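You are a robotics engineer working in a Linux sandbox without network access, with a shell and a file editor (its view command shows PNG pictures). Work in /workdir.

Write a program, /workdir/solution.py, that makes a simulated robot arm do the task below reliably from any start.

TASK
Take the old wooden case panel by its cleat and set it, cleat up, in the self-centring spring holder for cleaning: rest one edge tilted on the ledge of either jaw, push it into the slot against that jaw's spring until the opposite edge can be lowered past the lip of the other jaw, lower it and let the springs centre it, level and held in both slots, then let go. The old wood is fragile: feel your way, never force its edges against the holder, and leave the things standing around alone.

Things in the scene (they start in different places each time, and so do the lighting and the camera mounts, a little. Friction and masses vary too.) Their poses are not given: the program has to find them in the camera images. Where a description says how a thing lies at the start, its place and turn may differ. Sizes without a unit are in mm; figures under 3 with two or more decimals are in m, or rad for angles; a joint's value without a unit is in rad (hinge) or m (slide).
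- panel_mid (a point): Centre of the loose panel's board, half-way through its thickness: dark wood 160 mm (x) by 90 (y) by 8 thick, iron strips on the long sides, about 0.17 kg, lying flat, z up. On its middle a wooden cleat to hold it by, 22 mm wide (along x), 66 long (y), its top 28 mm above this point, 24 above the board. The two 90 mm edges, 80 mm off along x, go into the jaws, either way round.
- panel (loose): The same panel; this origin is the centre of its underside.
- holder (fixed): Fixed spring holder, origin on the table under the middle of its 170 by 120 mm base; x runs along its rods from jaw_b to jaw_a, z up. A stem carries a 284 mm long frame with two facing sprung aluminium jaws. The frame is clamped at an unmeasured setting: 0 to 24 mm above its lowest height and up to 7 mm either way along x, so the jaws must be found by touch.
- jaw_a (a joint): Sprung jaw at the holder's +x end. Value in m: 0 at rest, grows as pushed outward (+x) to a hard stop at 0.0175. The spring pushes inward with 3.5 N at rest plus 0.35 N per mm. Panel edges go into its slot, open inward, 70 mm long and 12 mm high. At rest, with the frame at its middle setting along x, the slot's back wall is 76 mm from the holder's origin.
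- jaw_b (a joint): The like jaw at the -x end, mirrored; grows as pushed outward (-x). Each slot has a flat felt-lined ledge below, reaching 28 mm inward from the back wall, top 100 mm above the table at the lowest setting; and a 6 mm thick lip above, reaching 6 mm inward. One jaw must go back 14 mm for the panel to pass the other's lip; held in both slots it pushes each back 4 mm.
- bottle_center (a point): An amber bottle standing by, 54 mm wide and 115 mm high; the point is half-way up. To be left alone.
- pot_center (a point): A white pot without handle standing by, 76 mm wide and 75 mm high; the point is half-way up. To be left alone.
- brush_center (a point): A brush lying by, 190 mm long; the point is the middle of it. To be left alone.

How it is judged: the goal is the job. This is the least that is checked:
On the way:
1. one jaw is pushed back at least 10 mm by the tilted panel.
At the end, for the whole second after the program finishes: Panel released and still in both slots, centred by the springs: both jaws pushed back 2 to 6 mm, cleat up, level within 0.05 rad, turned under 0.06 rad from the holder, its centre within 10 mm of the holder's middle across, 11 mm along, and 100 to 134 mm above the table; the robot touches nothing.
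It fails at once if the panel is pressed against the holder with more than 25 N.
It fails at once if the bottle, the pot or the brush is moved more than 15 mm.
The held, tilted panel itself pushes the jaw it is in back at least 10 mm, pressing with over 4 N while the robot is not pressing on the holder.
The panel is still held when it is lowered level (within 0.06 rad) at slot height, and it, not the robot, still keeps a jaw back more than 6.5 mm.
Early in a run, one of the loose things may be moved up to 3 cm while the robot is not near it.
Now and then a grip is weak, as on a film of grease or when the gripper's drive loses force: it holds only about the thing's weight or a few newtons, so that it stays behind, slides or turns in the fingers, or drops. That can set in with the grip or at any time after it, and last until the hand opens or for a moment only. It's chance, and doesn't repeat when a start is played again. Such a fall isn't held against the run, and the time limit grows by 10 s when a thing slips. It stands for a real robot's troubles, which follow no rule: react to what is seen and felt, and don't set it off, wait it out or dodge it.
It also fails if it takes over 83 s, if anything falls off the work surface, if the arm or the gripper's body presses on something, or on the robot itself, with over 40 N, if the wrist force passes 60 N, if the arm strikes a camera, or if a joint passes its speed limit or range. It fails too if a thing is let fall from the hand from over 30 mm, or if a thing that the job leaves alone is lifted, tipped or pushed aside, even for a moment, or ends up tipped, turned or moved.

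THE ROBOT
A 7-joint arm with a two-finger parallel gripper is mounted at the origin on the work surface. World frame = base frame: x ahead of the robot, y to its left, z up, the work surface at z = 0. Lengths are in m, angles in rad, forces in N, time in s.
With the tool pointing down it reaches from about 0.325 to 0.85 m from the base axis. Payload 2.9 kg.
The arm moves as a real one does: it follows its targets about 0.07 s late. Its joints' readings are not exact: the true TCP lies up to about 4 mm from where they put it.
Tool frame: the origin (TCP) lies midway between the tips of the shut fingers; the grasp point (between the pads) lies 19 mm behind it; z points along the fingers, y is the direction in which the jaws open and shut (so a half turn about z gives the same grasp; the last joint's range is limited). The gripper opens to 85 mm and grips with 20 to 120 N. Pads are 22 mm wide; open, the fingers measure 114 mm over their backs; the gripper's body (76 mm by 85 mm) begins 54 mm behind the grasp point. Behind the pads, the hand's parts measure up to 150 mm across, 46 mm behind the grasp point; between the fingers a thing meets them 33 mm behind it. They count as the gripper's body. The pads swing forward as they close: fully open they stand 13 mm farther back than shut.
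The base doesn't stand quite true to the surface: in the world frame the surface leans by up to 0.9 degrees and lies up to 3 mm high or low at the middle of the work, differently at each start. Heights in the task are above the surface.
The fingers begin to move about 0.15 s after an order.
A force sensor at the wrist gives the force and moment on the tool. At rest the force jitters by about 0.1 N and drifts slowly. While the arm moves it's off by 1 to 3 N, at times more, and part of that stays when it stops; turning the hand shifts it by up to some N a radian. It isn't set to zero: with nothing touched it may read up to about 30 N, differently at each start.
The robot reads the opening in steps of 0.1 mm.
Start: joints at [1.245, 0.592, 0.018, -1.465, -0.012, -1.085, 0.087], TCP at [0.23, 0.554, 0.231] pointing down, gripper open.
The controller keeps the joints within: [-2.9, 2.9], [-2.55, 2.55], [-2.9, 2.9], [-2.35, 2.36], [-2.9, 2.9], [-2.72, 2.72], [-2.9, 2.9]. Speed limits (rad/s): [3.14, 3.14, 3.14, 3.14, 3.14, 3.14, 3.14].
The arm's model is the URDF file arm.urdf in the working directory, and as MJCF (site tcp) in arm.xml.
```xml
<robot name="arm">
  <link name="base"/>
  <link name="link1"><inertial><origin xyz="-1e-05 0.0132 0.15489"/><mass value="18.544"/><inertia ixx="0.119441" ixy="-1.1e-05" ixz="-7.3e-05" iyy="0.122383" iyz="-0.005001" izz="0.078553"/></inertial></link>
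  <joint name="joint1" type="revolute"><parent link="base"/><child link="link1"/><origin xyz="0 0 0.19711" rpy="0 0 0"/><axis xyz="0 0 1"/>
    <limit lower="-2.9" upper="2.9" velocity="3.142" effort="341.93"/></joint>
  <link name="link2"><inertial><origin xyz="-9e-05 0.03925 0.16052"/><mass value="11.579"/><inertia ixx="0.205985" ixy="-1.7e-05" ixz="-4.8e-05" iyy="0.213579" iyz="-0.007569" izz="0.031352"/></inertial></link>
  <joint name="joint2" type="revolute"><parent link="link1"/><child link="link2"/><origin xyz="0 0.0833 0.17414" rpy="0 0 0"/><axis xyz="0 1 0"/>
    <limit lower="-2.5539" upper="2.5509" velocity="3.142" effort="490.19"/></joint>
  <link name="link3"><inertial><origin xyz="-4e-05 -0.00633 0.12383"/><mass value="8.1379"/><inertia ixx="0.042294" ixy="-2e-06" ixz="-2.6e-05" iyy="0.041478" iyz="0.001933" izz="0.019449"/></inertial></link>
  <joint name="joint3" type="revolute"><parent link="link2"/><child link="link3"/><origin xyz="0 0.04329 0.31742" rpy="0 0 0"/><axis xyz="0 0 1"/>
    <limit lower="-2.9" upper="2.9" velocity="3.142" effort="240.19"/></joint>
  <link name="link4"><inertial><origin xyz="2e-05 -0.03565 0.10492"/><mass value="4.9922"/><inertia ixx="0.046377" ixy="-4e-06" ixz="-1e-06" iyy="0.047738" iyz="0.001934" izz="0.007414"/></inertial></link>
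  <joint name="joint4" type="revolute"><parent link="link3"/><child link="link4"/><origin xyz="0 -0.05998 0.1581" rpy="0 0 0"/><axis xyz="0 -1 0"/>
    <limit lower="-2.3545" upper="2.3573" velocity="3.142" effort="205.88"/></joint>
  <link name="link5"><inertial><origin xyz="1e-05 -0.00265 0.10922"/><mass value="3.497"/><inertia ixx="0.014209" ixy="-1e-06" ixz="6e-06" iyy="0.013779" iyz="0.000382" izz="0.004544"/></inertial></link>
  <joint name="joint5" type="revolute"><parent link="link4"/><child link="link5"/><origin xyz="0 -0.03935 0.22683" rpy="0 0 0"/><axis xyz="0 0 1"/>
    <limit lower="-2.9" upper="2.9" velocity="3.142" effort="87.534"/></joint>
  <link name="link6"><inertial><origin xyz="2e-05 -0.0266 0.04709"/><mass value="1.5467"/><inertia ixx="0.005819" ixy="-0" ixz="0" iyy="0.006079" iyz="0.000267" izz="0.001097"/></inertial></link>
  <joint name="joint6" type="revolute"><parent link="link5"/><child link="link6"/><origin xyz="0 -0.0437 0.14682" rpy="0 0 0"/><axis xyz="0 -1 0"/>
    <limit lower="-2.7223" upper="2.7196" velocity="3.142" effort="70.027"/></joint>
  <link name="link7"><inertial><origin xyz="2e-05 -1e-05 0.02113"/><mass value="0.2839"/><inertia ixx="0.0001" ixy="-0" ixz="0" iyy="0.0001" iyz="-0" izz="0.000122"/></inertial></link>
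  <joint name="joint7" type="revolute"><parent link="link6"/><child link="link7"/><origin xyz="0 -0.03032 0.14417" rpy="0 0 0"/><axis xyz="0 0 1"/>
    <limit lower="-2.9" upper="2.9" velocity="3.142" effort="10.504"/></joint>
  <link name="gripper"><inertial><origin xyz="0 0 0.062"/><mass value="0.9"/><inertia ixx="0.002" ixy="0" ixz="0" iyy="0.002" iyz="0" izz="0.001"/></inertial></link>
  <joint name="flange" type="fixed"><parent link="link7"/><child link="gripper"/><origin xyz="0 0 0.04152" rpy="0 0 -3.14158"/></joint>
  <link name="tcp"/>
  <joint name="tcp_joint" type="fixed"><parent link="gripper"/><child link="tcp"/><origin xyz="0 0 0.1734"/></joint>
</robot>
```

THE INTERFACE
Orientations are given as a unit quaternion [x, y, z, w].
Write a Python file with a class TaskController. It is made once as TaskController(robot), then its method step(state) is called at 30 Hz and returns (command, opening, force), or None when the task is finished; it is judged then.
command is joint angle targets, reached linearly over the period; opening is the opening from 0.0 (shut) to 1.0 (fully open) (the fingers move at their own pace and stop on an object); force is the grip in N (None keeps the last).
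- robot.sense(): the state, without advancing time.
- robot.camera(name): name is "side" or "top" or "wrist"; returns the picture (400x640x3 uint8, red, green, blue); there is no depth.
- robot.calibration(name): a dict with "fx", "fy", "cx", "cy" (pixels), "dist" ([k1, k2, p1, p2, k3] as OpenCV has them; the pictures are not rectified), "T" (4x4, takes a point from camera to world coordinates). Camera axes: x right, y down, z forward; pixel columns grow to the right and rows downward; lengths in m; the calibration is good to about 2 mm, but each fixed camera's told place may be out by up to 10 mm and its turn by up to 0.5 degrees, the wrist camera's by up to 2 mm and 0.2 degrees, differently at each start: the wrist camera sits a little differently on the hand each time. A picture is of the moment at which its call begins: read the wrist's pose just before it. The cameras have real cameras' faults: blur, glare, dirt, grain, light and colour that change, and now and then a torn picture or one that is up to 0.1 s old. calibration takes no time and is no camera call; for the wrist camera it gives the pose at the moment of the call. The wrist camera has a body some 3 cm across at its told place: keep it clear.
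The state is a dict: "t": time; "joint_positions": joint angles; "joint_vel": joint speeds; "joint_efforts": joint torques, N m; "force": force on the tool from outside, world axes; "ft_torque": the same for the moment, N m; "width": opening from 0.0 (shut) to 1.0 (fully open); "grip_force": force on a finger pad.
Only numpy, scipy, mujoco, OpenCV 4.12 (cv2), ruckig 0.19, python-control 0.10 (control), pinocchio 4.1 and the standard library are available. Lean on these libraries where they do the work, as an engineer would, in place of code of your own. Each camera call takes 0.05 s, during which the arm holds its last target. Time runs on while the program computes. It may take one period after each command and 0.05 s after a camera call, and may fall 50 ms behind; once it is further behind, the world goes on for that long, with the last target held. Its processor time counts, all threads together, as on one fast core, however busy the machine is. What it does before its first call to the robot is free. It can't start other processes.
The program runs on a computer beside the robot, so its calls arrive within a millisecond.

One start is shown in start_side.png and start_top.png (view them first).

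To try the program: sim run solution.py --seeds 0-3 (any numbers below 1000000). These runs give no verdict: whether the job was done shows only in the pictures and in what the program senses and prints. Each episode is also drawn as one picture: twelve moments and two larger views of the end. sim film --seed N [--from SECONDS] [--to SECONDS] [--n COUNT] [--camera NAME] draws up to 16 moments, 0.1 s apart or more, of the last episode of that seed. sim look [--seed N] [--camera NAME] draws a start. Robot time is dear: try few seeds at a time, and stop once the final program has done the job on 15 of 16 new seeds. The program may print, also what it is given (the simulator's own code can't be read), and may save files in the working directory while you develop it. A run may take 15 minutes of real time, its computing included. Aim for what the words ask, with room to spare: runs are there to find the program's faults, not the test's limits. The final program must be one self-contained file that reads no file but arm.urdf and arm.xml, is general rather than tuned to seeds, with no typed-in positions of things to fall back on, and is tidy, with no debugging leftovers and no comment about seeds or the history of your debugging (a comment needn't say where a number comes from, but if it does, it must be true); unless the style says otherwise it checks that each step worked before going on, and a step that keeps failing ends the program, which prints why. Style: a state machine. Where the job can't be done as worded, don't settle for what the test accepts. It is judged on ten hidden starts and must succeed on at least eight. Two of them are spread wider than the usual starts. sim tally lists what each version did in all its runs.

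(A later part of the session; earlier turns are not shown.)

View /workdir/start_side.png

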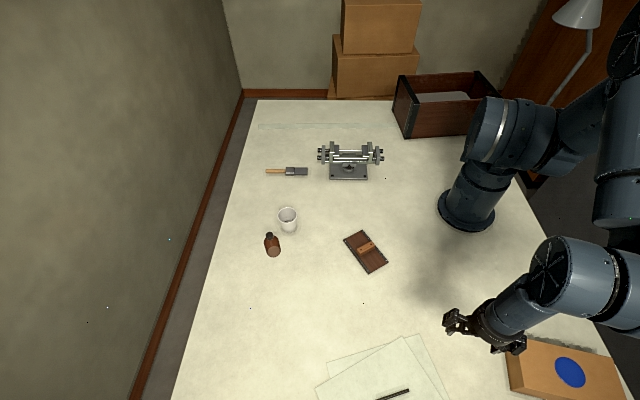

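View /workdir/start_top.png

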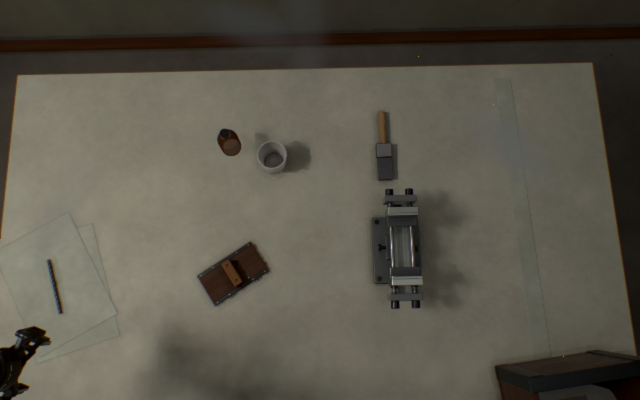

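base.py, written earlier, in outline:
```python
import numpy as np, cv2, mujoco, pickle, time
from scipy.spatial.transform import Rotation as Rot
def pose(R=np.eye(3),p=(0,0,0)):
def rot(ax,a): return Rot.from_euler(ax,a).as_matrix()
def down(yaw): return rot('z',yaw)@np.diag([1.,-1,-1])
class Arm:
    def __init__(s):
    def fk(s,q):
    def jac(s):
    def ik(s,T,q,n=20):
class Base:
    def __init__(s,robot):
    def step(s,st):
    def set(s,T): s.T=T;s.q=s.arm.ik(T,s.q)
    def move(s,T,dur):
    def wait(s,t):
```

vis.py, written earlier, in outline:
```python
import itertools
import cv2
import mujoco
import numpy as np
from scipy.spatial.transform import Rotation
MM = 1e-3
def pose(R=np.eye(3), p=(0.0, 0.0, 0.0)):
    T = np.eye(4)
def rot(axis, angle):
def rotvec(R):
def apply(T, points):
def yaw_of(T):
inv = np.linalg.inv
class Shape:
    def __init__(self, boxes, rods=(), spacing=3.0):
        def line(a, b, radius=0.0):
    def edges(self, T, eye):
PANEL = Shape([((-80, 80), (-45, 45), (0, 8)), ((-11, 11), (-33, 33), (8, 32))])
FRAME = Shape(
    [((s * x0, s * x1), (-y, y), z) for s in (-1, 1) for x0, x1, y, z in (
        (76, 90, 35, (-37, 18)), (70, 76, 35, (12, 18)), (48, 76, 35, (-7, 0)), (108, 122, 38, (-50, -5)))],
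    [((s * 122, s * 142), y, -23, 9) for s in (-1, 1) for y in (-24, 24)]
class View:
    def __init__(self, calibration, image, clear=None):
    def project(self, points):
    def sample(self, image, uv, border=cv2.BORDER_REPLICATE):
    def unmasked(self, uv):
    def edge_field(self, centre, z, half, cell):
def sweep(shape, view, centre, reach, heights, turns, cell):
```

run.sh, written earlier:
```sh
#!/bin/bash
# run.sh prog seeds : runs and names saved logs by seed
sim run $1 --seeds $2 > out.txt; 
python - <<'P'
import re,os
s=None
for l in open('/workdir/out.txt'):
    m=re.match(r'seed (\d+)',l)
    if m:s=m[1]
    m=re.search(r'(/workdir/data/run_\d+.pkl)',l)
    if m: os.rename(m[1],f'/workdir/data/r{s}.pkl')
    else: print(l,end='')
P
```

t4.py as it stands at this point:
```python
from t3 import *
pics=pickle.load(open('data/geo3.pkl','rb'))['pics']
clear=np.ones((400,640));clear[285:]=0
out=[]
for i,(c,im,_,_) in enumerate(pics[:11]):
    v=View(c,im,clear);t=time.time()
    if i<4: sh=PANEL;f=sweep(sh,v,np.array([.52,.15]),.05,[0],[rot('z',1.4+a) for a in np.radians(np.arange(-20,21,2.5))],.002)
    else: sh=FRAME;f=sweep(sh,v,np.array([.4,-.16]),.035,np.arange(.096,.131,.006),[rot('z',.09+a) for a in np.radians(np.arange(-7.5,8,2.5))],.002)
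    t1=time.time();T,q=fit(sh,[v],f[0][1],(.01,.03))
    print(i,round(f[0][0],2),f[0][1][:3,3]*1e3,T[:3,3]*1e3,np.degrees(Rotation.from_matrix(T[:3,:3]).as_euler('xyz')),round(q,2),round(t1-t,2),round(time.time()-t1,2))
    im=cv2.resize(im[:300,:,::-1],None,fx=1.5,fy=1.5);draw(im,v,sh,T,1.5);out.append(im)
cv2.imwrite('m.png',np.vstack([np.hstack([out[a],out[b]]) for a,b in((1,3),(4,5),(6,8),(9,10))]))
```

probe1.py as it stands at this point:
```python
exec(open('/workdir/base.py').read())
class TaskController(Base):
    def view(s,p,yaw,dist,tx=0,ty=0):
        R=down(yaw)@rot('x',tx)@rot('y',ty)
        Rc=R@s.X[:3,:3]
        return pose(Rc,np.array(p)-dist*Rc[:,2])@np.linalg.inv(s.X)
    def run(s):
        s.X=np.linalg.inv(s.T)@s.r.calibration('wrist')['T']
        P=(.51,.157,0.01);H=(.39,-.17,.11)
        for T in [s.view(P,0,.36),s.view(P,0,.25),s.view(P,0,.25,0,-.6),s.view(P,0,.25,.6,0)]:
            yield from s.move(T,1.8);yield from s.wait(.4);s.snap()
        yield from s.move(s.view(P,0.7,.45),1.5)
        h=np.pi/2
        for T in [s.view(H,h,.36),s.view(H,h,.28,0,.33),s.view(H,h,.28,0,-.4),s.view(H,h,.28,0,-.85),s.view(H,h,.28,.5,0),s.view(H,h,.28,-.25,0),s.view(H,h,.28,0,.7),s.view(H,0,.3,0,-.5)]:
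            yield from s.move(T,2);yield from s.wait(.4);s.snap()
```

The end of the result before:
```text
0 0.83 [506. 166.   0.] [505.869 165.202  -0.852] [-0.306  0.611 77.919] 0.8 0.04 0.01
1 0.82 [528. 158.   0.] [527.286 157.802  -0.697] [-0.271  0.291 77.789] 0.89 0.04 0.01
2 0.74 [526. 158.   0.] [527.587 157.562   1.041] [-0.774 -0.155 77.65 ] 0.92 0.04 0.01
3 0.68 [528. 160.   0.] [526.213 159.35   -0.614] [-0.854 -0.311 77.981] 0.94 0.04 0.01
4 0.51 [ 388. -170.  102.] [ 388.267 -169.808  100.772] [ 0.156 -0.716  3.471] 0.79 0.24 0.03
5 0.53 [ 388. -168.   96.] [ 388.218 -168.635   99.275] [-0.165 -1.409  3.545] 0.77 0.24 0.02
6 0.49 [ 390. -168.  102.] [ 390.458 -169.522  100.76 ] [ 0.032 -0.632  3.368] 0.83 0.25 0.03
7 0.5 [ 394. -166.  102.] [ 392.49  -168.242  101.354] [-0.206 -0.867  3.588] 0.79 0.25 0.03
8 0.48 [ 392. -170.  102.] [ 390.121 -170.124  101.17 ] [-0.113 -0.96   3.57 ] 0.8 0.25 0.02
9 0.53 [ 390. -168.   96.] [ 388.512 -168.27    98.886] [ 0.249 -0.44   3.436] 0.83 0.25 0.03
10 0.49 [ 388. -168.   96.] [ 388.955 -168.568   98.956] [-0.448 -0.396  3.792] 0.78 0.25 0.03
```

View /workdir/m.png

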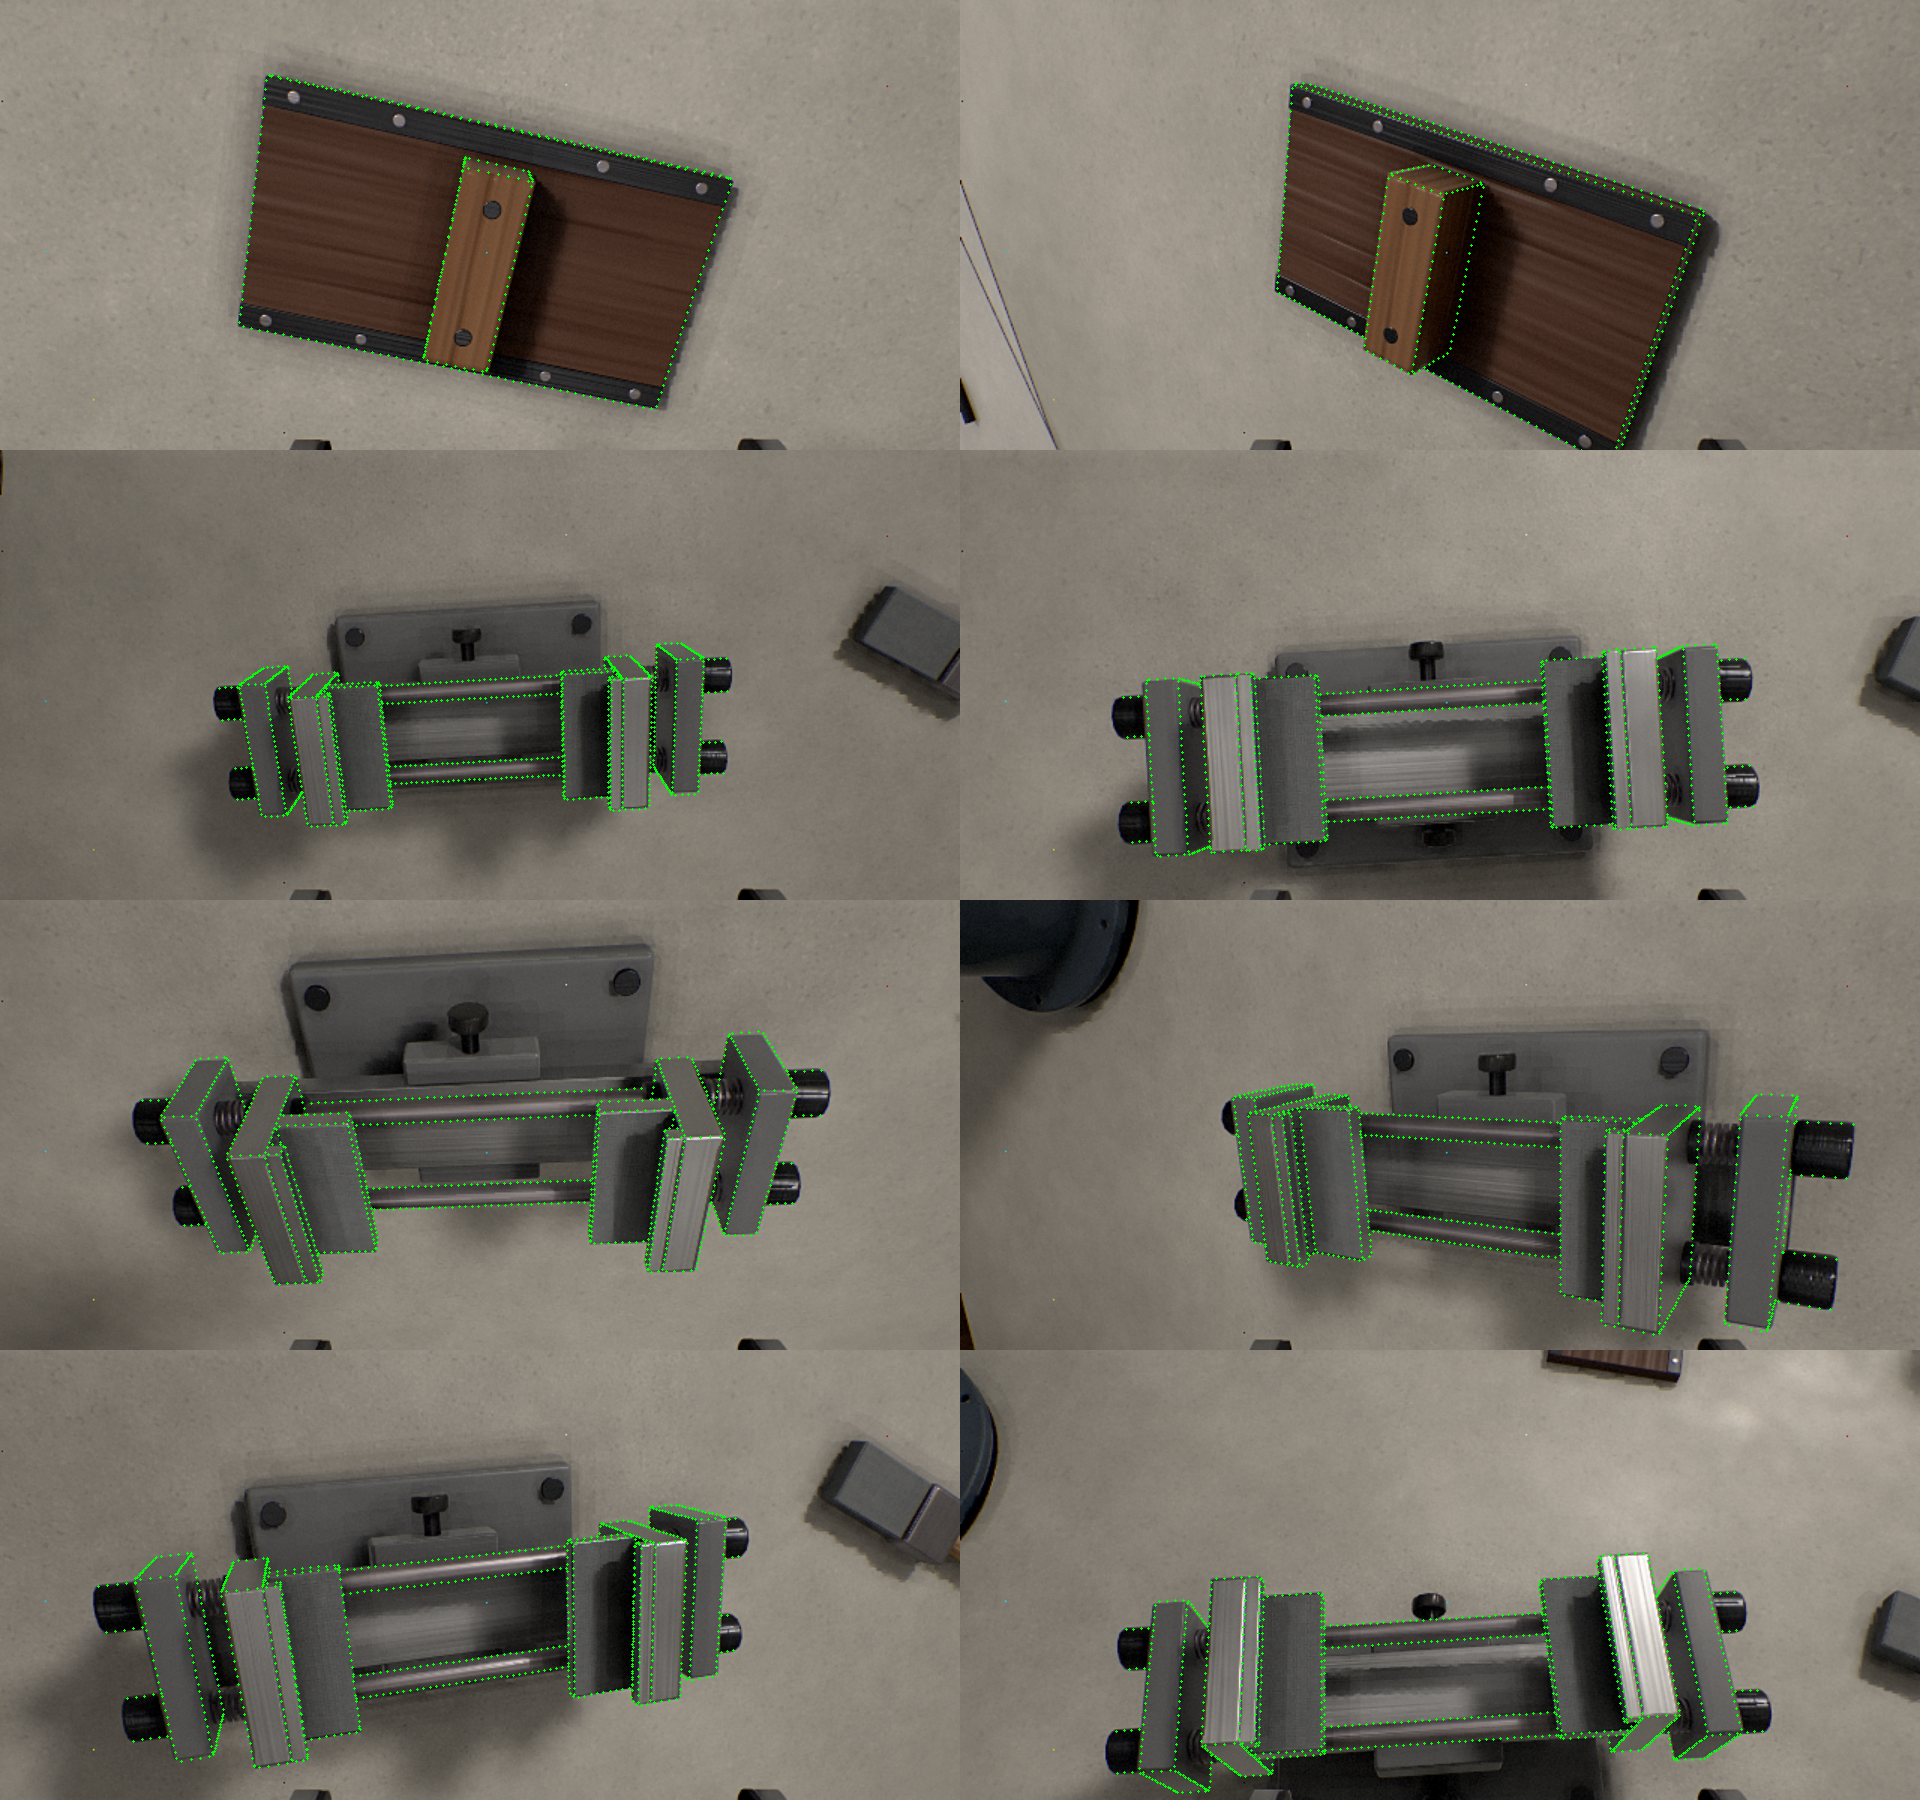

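```bash
cd /workdir; python -c "import matplotlib; print(matplotlib.__version__)"; cat > plot.py <<'E'
import numpy as np,cv2
def plot(t,rows,tags=None,f='m.png',W=1800,H=230):
    ims=[];cols=[(0,0,220),(0,160,0),(220,0,0),(0,150,220),(160,0,160)]
    X=lambda a:(60+(a-t[0])/(t[-1]-t[0])*(W-70))
    for name,y in rows:
        y=np.array(y).reshape(len(t),-1);im=np.full((H,W,3),255,np.uint8);lo,hi=y.min(),y.max()+1e-9
        Y=lambda a:H-15-(a-lo)/(hi-lo)*(H-30)
        st=10**np.floor(np.log10((hi-lo)/2));st*=2 if (hi-lo)/st>10 else 1
        for g in np.arange(np.ceil(lo/st)*st,hi,st):
            cv2.line(im,(60,int(Y(g))),(W,int(Y(g))),(225,)*3);cv2.putText(im,f'{g:.3g}',(2,int(Y(g))+4),0,.4,(0,0,0))
        for g in np.arange(np.ceil(t[0]),t[-1]):
            cv2.line(im,(int(X(g)),0),(int(X(g)),H),(235,)*3);cv2.putText(im,f'{g:.0f}',(int(X(g)),H-2),0,.35,(0,0,0))
        if tags:
            for i in range(1,len(t)):
                if tags[i]!=tags[i-1]:cv2.line(im,(int(X(t[i])),0),(int(X(t[i])),H),(120,)*3);cv2.putText(im,tags[i],(int(X(t[i])),24),0,.4,(0,0,0))
        for k in range(y.shape[1]):cv2.polylines(im,[np.c_[X(t),Y(y[:,k])].astype(np.int32)],False,cols[k%5],1,16)
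        cv2.putText(im,name,(70,12),0,.5,(0,0,0));ims.append(im)
    cv2.imwrite(f,np.vstack(ims))
E
python - <<'E'
from plot import *
from base import *
L=pickle.load(open('data/geo3.pkl','rb'))['log'];g=lambda k:np.array([l[k] for l in L]);t=g('t')
plot(t,[('F',g('force')-g('force')[0]),('M',g('ft_torque')-g('ft_torque')[0]),('err',np.clip((g('tcp')-g('cmd'))[:,:3,3]*1e3,-3,3)),('p',g('tcp')[:,:3,3])])
a=Arm();q=g('qc')[0]
for r0,r1 in((.38,.78),(.45,.7)):
  A=a.ik(pose(down(0),(r0,0,.19)),q,99);B=a.ik(pose(down(0),(r1,0,.19)),q,99);print([round(a.fk(A+(B-A)*u)[2,3],3) for u in np.linspace(0,1,7)])
E
```

View /workdir/m.png

```text
3.11.2
[np.float64(0.19), np.float64(0.2), np.float64(0.205), np.float64(0.207), np.float64(0.205), np.float64(0.199), np.float64(0.19)]
[np.float64(0.19), np.float64(0.193), np.float64(0.195), np.float64(0.196), np.float64(0.195), np.float64(0.193), np.float64(0.19)]
```

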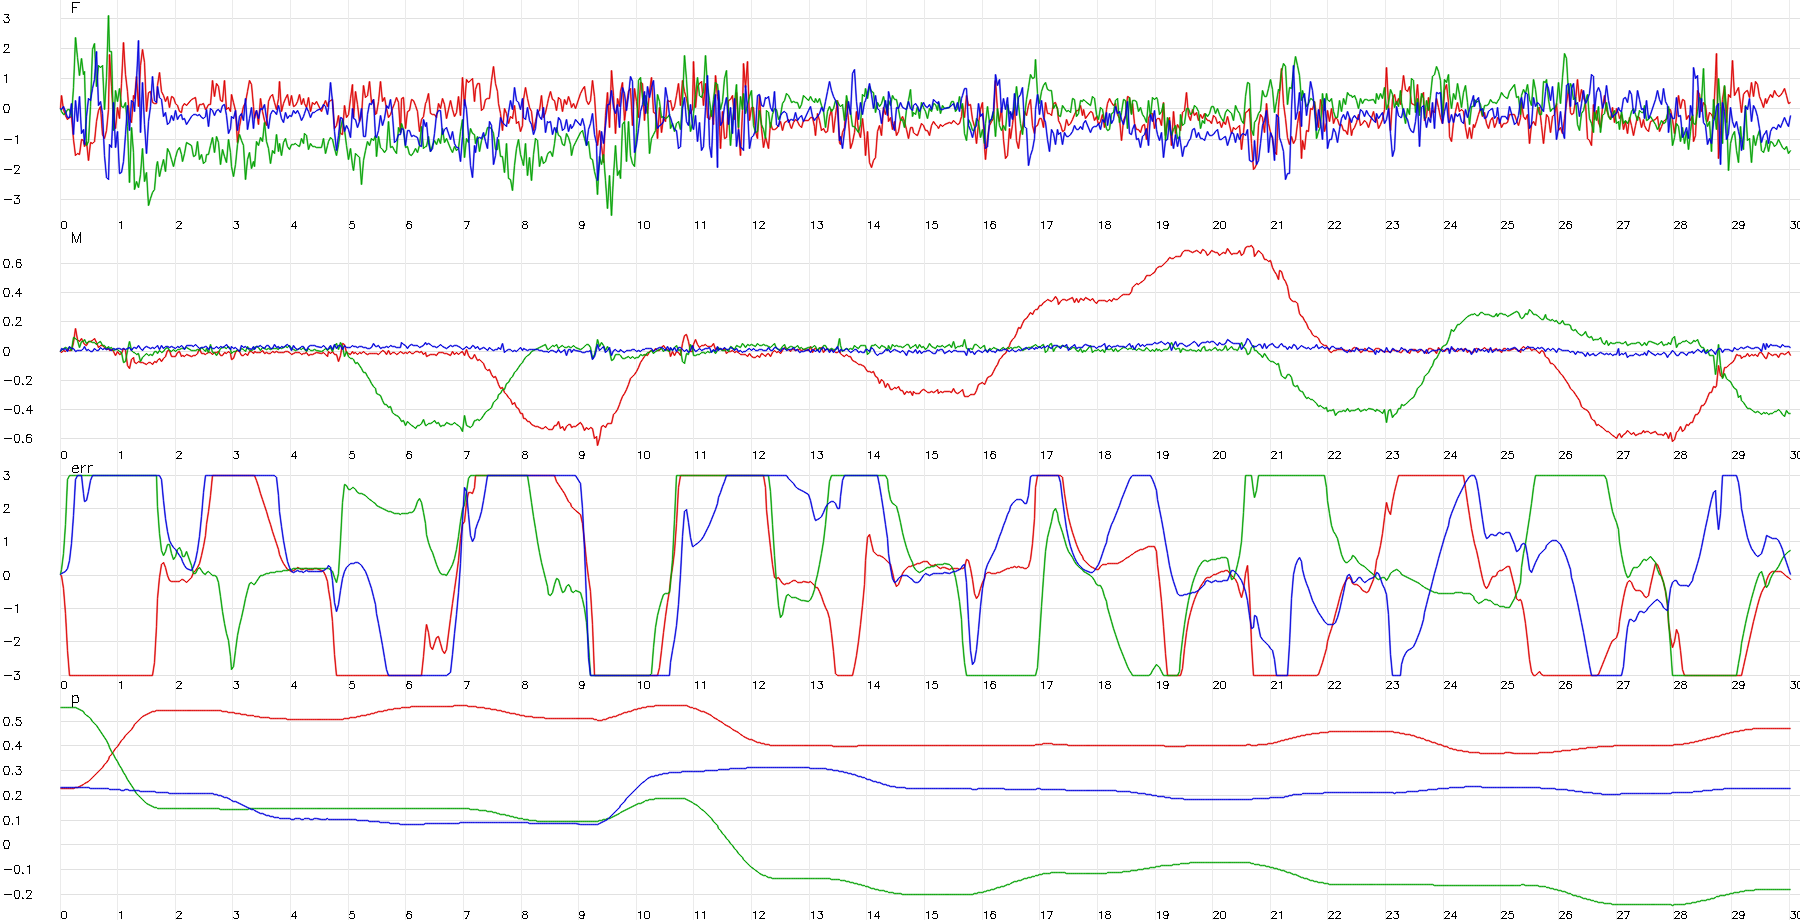

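```bash
cd /workdir; cat > probe2.py <<'E'
exec(open('/workdir/vis.py').read());exec(open('/workdir/base.py').read())
G0=pose(np.array([[0,1,0],[1,0,0],[0,0,-1.]]),(0,0,.013))
class TaskController(Base):
    def vw(s,name,clear=None):
        c=s.r.calibration(name);T=s.arm.fk(s.r.sense()['joint_positions']);im=np.median([s.r.camera(name) for _ in range(3)],0).astype('u1');s.pics.append((c,im,T,s.tag));s.Tv=T
        return View(c,im,clear)
    def run(s):
        np.set_printoptions(precision=4,suppress=True)
        clear=np.ones((400,640));clear[285:]=0
        v=s.vw('top');turns=[rot('z',a) for a in np.radians(np.arange(-90,90,5))]
        H=sweep(FRAME,v,np.array([.55,0]),.45,[.112],turns,.003)[0][1];P=sweep(PANEL,v,np.array([.55,0]),.45,[0],turns,.003)[0][1]
        yield
        yield from s.move(H@pose(p=(0,.01,.15))@inv(G0),2.5);yield from s.wait(.4)
        v=s.vw('wrist',clear);H=sweep(FRAME,v,H[:2,3],.035,np.arange(.096,.131,.006),[rot('z',yaw_of(H)+a) for a in np.radians(np.arange(-7.5,8,2.5))],.002)[0][1]
        H,q=fit(FRAME,[v],H,(.01,.01));print(H,q)
        if P[1,3]>0 and yaw_of(P)<0 and 0:P=P@pose(rot('z',np.pi))
        yield
        yield from s.move(P@pose(p=(0,0,.2))@inv(G0),2.);
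        for h in(.13,.06):
            yield from s.move(P@pose(p=(0,0,h))@inv(G0),1);yield from s.wait(.4)
            v=s.vw('wrist',clear);P=sweep(PANEL,v,P[:2,3],.05,[0],[rot('z',yaw_of(P)+a) for a in np.radians(np.arange(-20,21,2.5))],.002)[0][1]
            P,q=fit(PANEL,[v],P,(.01,.01));print(P,q);yield
        s.op=.6;s.tag='down'
        yield from s.move(P@inv(G0),1.2);yield from s.wait(.3);s.vw('wrist');s.op=0;s.gf=70;s.tag='close';yield from s.wait(1.2);s.vw('wrist');s.tag='lift'
        yield from s.move(P@pose(p=(0,0,.19))@inv(G0),1.5);yield from s.wait(.4)
        v=s.vw('wrist');P,q=fit(PANEL,[v],s.Tv@G0,(.003,.02));G=inv(s.Tv)@P;print(G,q);s.tag='carry'
        def at(x,z,th):return H@pose(rot('y',th),(x*MM,0,z*MM))@pose(p=(-.08,0,0))@inv(G)
        s.HG=H,G;s.pics.append((H,G))
        th=.19
        yield from s.move(at(59,70,th),2.);yield from s.move(at(59,8,th),1.2);yield from s.wait(.5);s.vw('wrist')
        def zero():
            F=[]
            for _ in range(8):F.append(s.st['force']);yield
            return np.mean(F,0)
        F0=yield from zero();f=lambda:H[:3,:3].T@(s.st['force']-F0)
        x,z=59,8;s.tag='touch'
        while f()[2]<4 and z>-8:z-=5/30;s.set(at(x,z,th));yield
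        print('z',z);yield from s.wait(.6);s.tag='up'
        for _ in range(12):z+=5/30;s.set(at(x,z,th));yield
        yield from s.wait(.5);s.tag='push'
        while f()[0]>-14 and x<99:x+=(8 if x<88 else 3)/30;s.set(at(x,z,th));yield
        print('x',x);yield from s.wait(.6);s.vw('wrist');s.tag='back'
        for _ in range(12):x-=5/30;s.set(at(x,z,th));yield
        yield from s.wait(.5);s.tag='lower'
        while th>-.02 and abs(f()[2])<8:
            x+=8*.002;th-=.002;s.set(at(x,z,th));yield
        print(th);yield from s.wait(.5);s.vw('wrist');s.tag='level'
        yield from s.move(at(x,z,0),.5);s.tag='centre'
        for _ in range(72):x-=5/30;s.set(at(x,z,0));yield
        yield from s.wait(.5);s.vw('wrist');s.tag='open';s.op=.6;yield from s.wait(1);s.vw('wrist');s.tag='away'
        yield from s.move(at(x,z+130,0),1.5);s.op=1;yield from s.wait(.5);s.vw('wrist')
E
./run.sh probe2.py 3
cat > pl.py <<'E'
import sys,pickle
from plot import *
from vis import *
D=pickle.load(open(f'data/r{sys.argv[1]}.pkl','rb'));L=D['log'];H,G=[p for p in D['pics'] if len(p)==2][0]
i0=[l['tag'] for l in L].index('touch')-8;L=L[i0:]
g=lambda k:np.array([l[k] for l in L]);t=g('t');R=H[:3,:3]
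F=(g('force')-g('force')[:8].mean(0))@R;M=(g('ft_torque')-g('ft_torque')[:8].mean(0))@R
e=lambda k:inv(H)@g(k)@G@pose(p=(.08,0,0))
a,b=e('tcp'),e('cmd')
plot(t,[('F',F),('M',M),('x',np.c_[a[:,0,3],b[:,0,3]]*1e3),('z',np.clip(np.c_[a[:,2,3],b[:,2,3],a[:,1,3]]*1e3,-9,9)),('th',-np.c_[a[:,2,0],b[:,2,0]]),('w',np.c_[g('width')*85,g('grip_force')])],list(g('tag')))
im=[p[1][:,:,::-1] for p in D['pics'] if len(p)==4];im+=[im[0]*0]*3
cv2.imwrite('m2.png',np.vstack([np.hstack(im[i:i+3]) for i in range(1,len(im)-3,3)]))
E
python pl.py 3
```

View /workdir/m.png

View /workdir/m2.png

```text
seed 3: ran (39.71 s, 0.86 s of it while the program computed)
  peaks (forces smoothed over 0.04 s; joint_speed as a share of its limit): {'wrist_N': 30.83, 'joint_speed': 0.59}
  printed:
    [[ 0.9982 -0.0601 -0.007   0.3882]
     [ 0.06    0.9982 -0.0037 -0.1697]
     [ 0.0072  0.0033  1.      0.0989]
     [ 0.      0.      0.      1.    ]] 0.7791500687599182
    [[ 0.2156 -0.9765 -0.0001  0.5295]
     [ 0.9765  0.2156 -0.0021  0.1576]
     [ 0.0021  0.0004  1.     -0.0004]
     [ 0.      0.      0.      1.    ]] 0.8996655344963074
    [[ 0.2166 -0.9763  0.0019  0.5256]
     [ 0.9762  0.2166  0.0135  0.1577]
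     [-0.0136 -0.001   0.9999  0.0036]
     [ 0.      0.      0.      1.    ]] 0.6592559814453125
    [[ 0.0032  0.9999  0.0114 -0.0035]
     [ 0.9999 -0.0031 -0.0139  0.0005]
     [-0.0138  0.0114 -0.9998  0.0172]
     [ 0.      0.      0.      1.    ]] 0.8346025943756104
    z -0.8333333333333385
    x 99.06666666666594
    0.176
seed 3 drawn, picture: /workdir/pics/film_15_3.png
1 run
```

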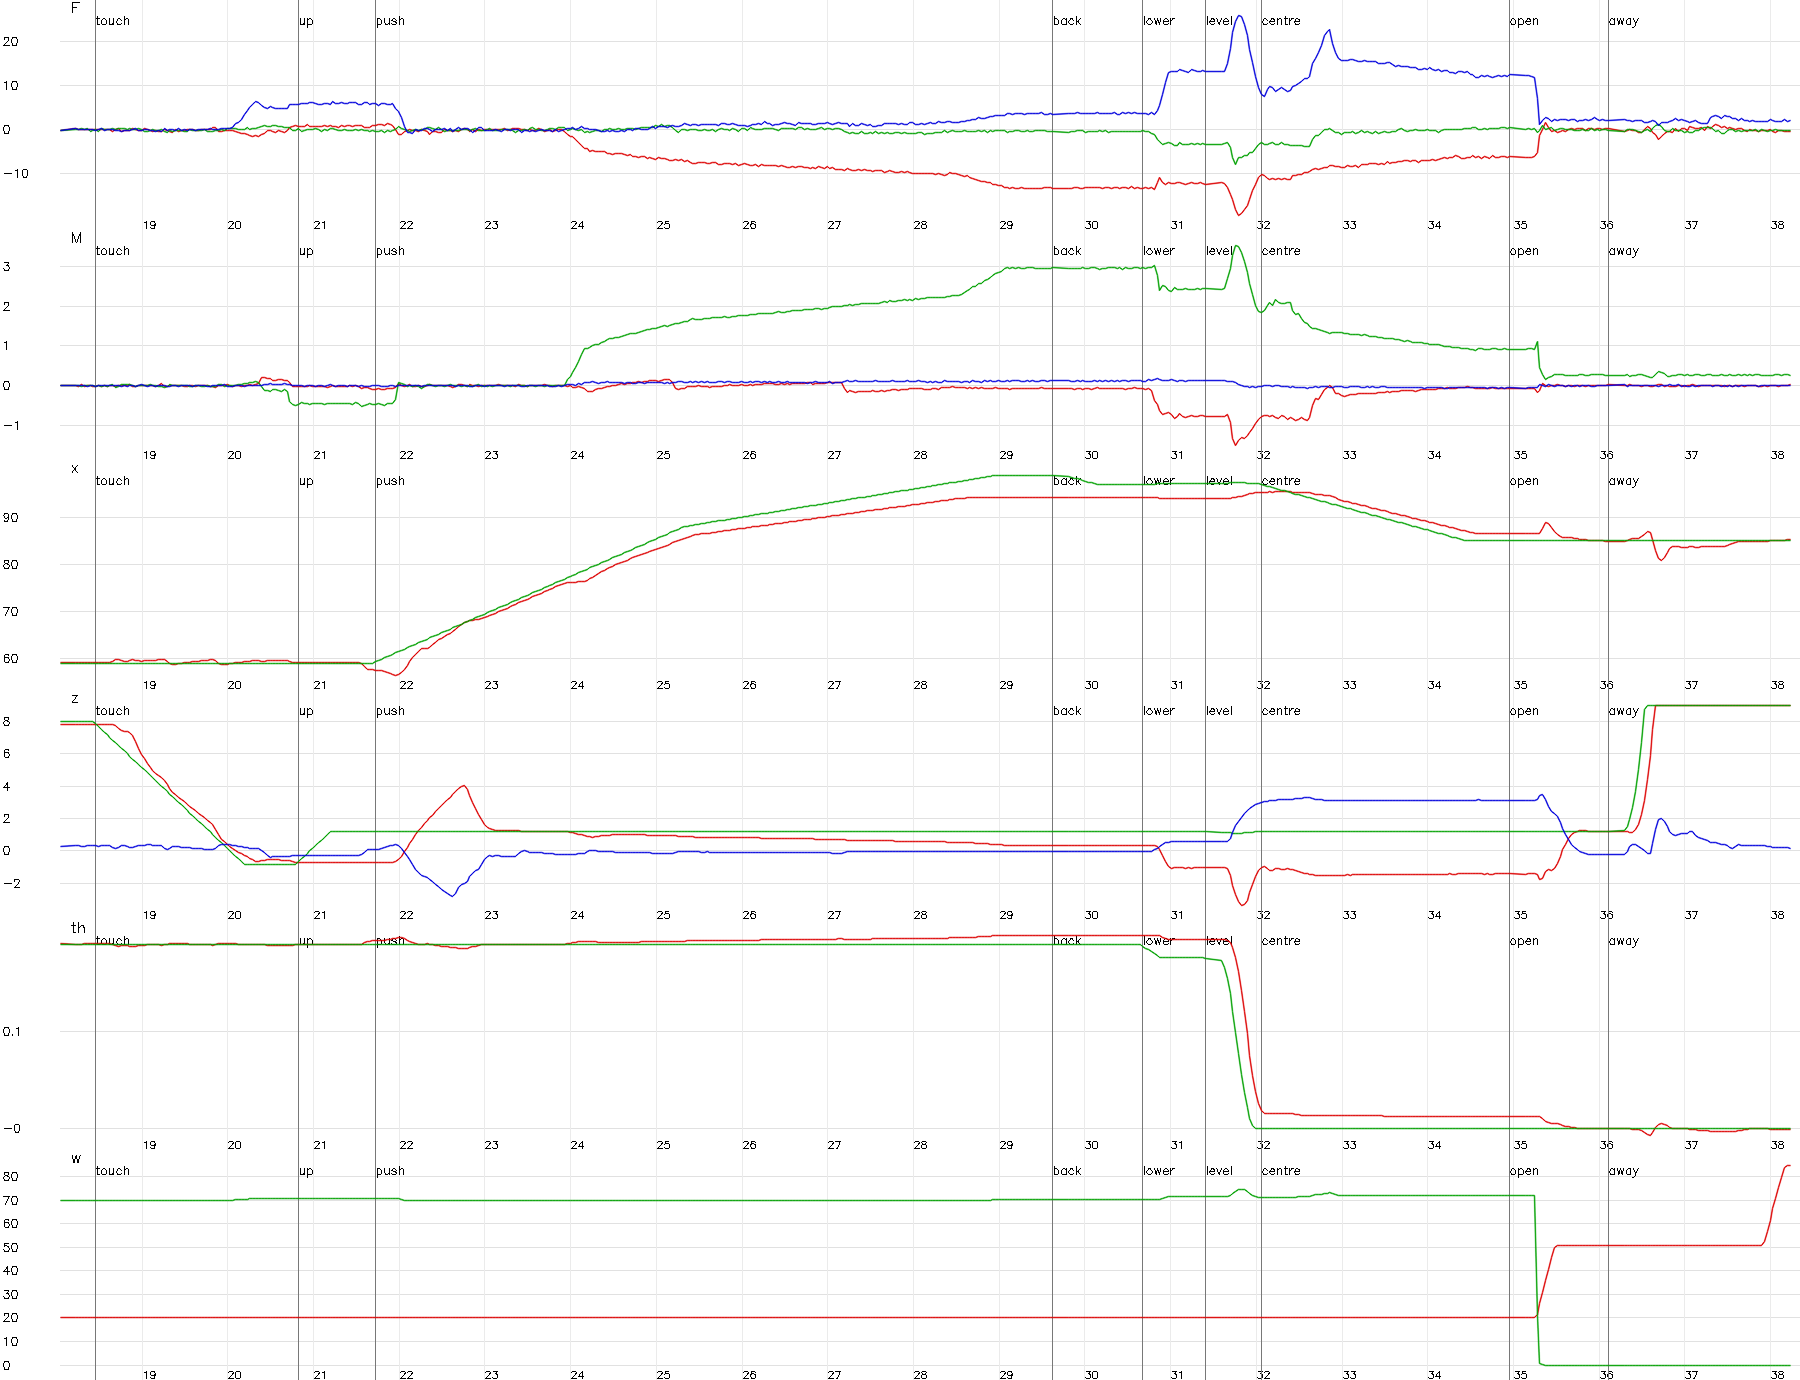

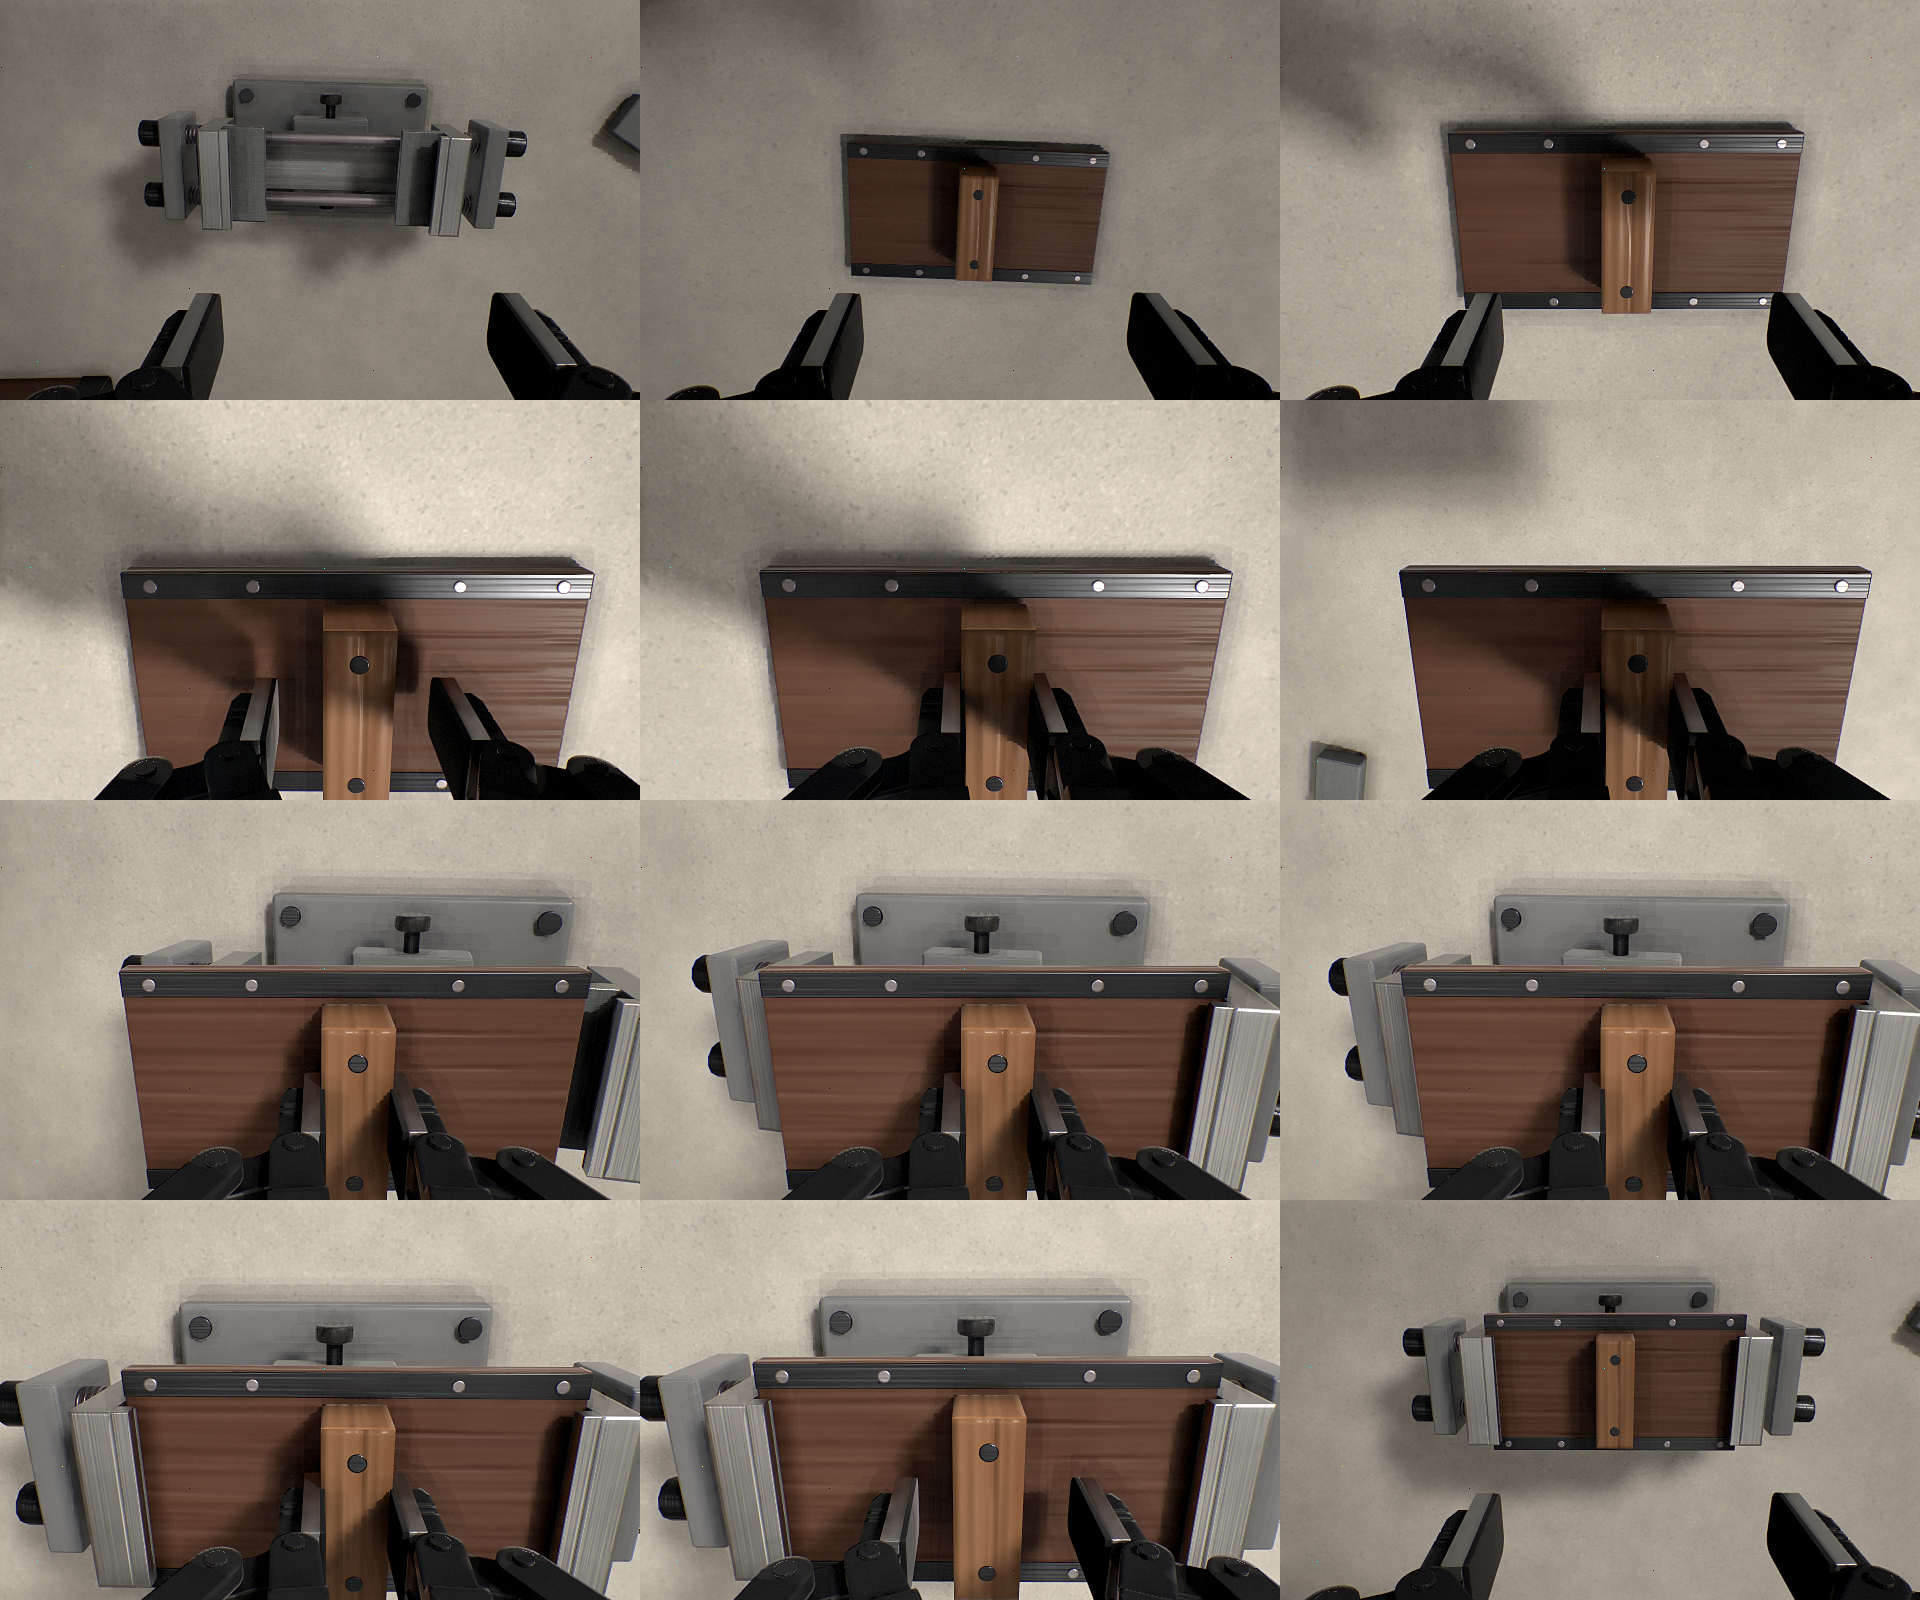

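```bash
cd /workdir; cp data/r3.pkl data/probe2.pkl; cat > pj.py <<'E'
import sys,pickle,numpy as np
import matplotlib;matplotlib.use('Agg');import matplotlib.pyplot as plt
from base import *
L=pickle.load(open(sys.argv[1],'rb'))['log'];t0,t1=map(float,sys.argv[2:4]);L=[l for l in L if t0<l['t']<t1]
g=lambda k:np.array([l[k] for l in L]);t=g('t');q,qc=g('joint_positions'),g('qc');a=Arm();G=[]
for x in q:a.d.qpos[:]=x;mujoco.mj_forward(a.m,a.d);G.append(a.d.qfrc_bias.copy())
tau=g('joint_efforts')-G
f,ax=plt.subplots(7,3,figsize=(20,15),sharex=True)
for j in range(7):
    ax[j,0].plot(t,(qc[:,j]-q[0,j])*1e3,t,(q[:,j]-q[0,j])*1e3);ax[j,1].plot(t[2:],(qc[:-2,j]-q[2:,j])*1e3);ax[j,2].plot(t,tau[:,j]);ax[j,1].set_ylim(-12,12)
for x in ax.flat:x.grid()
plt.tight_layout();plt.savefig('m.png',dpi=95)
E
python pj.py data/probe2.pkl 17 31.5
```

View /workdir/m.png

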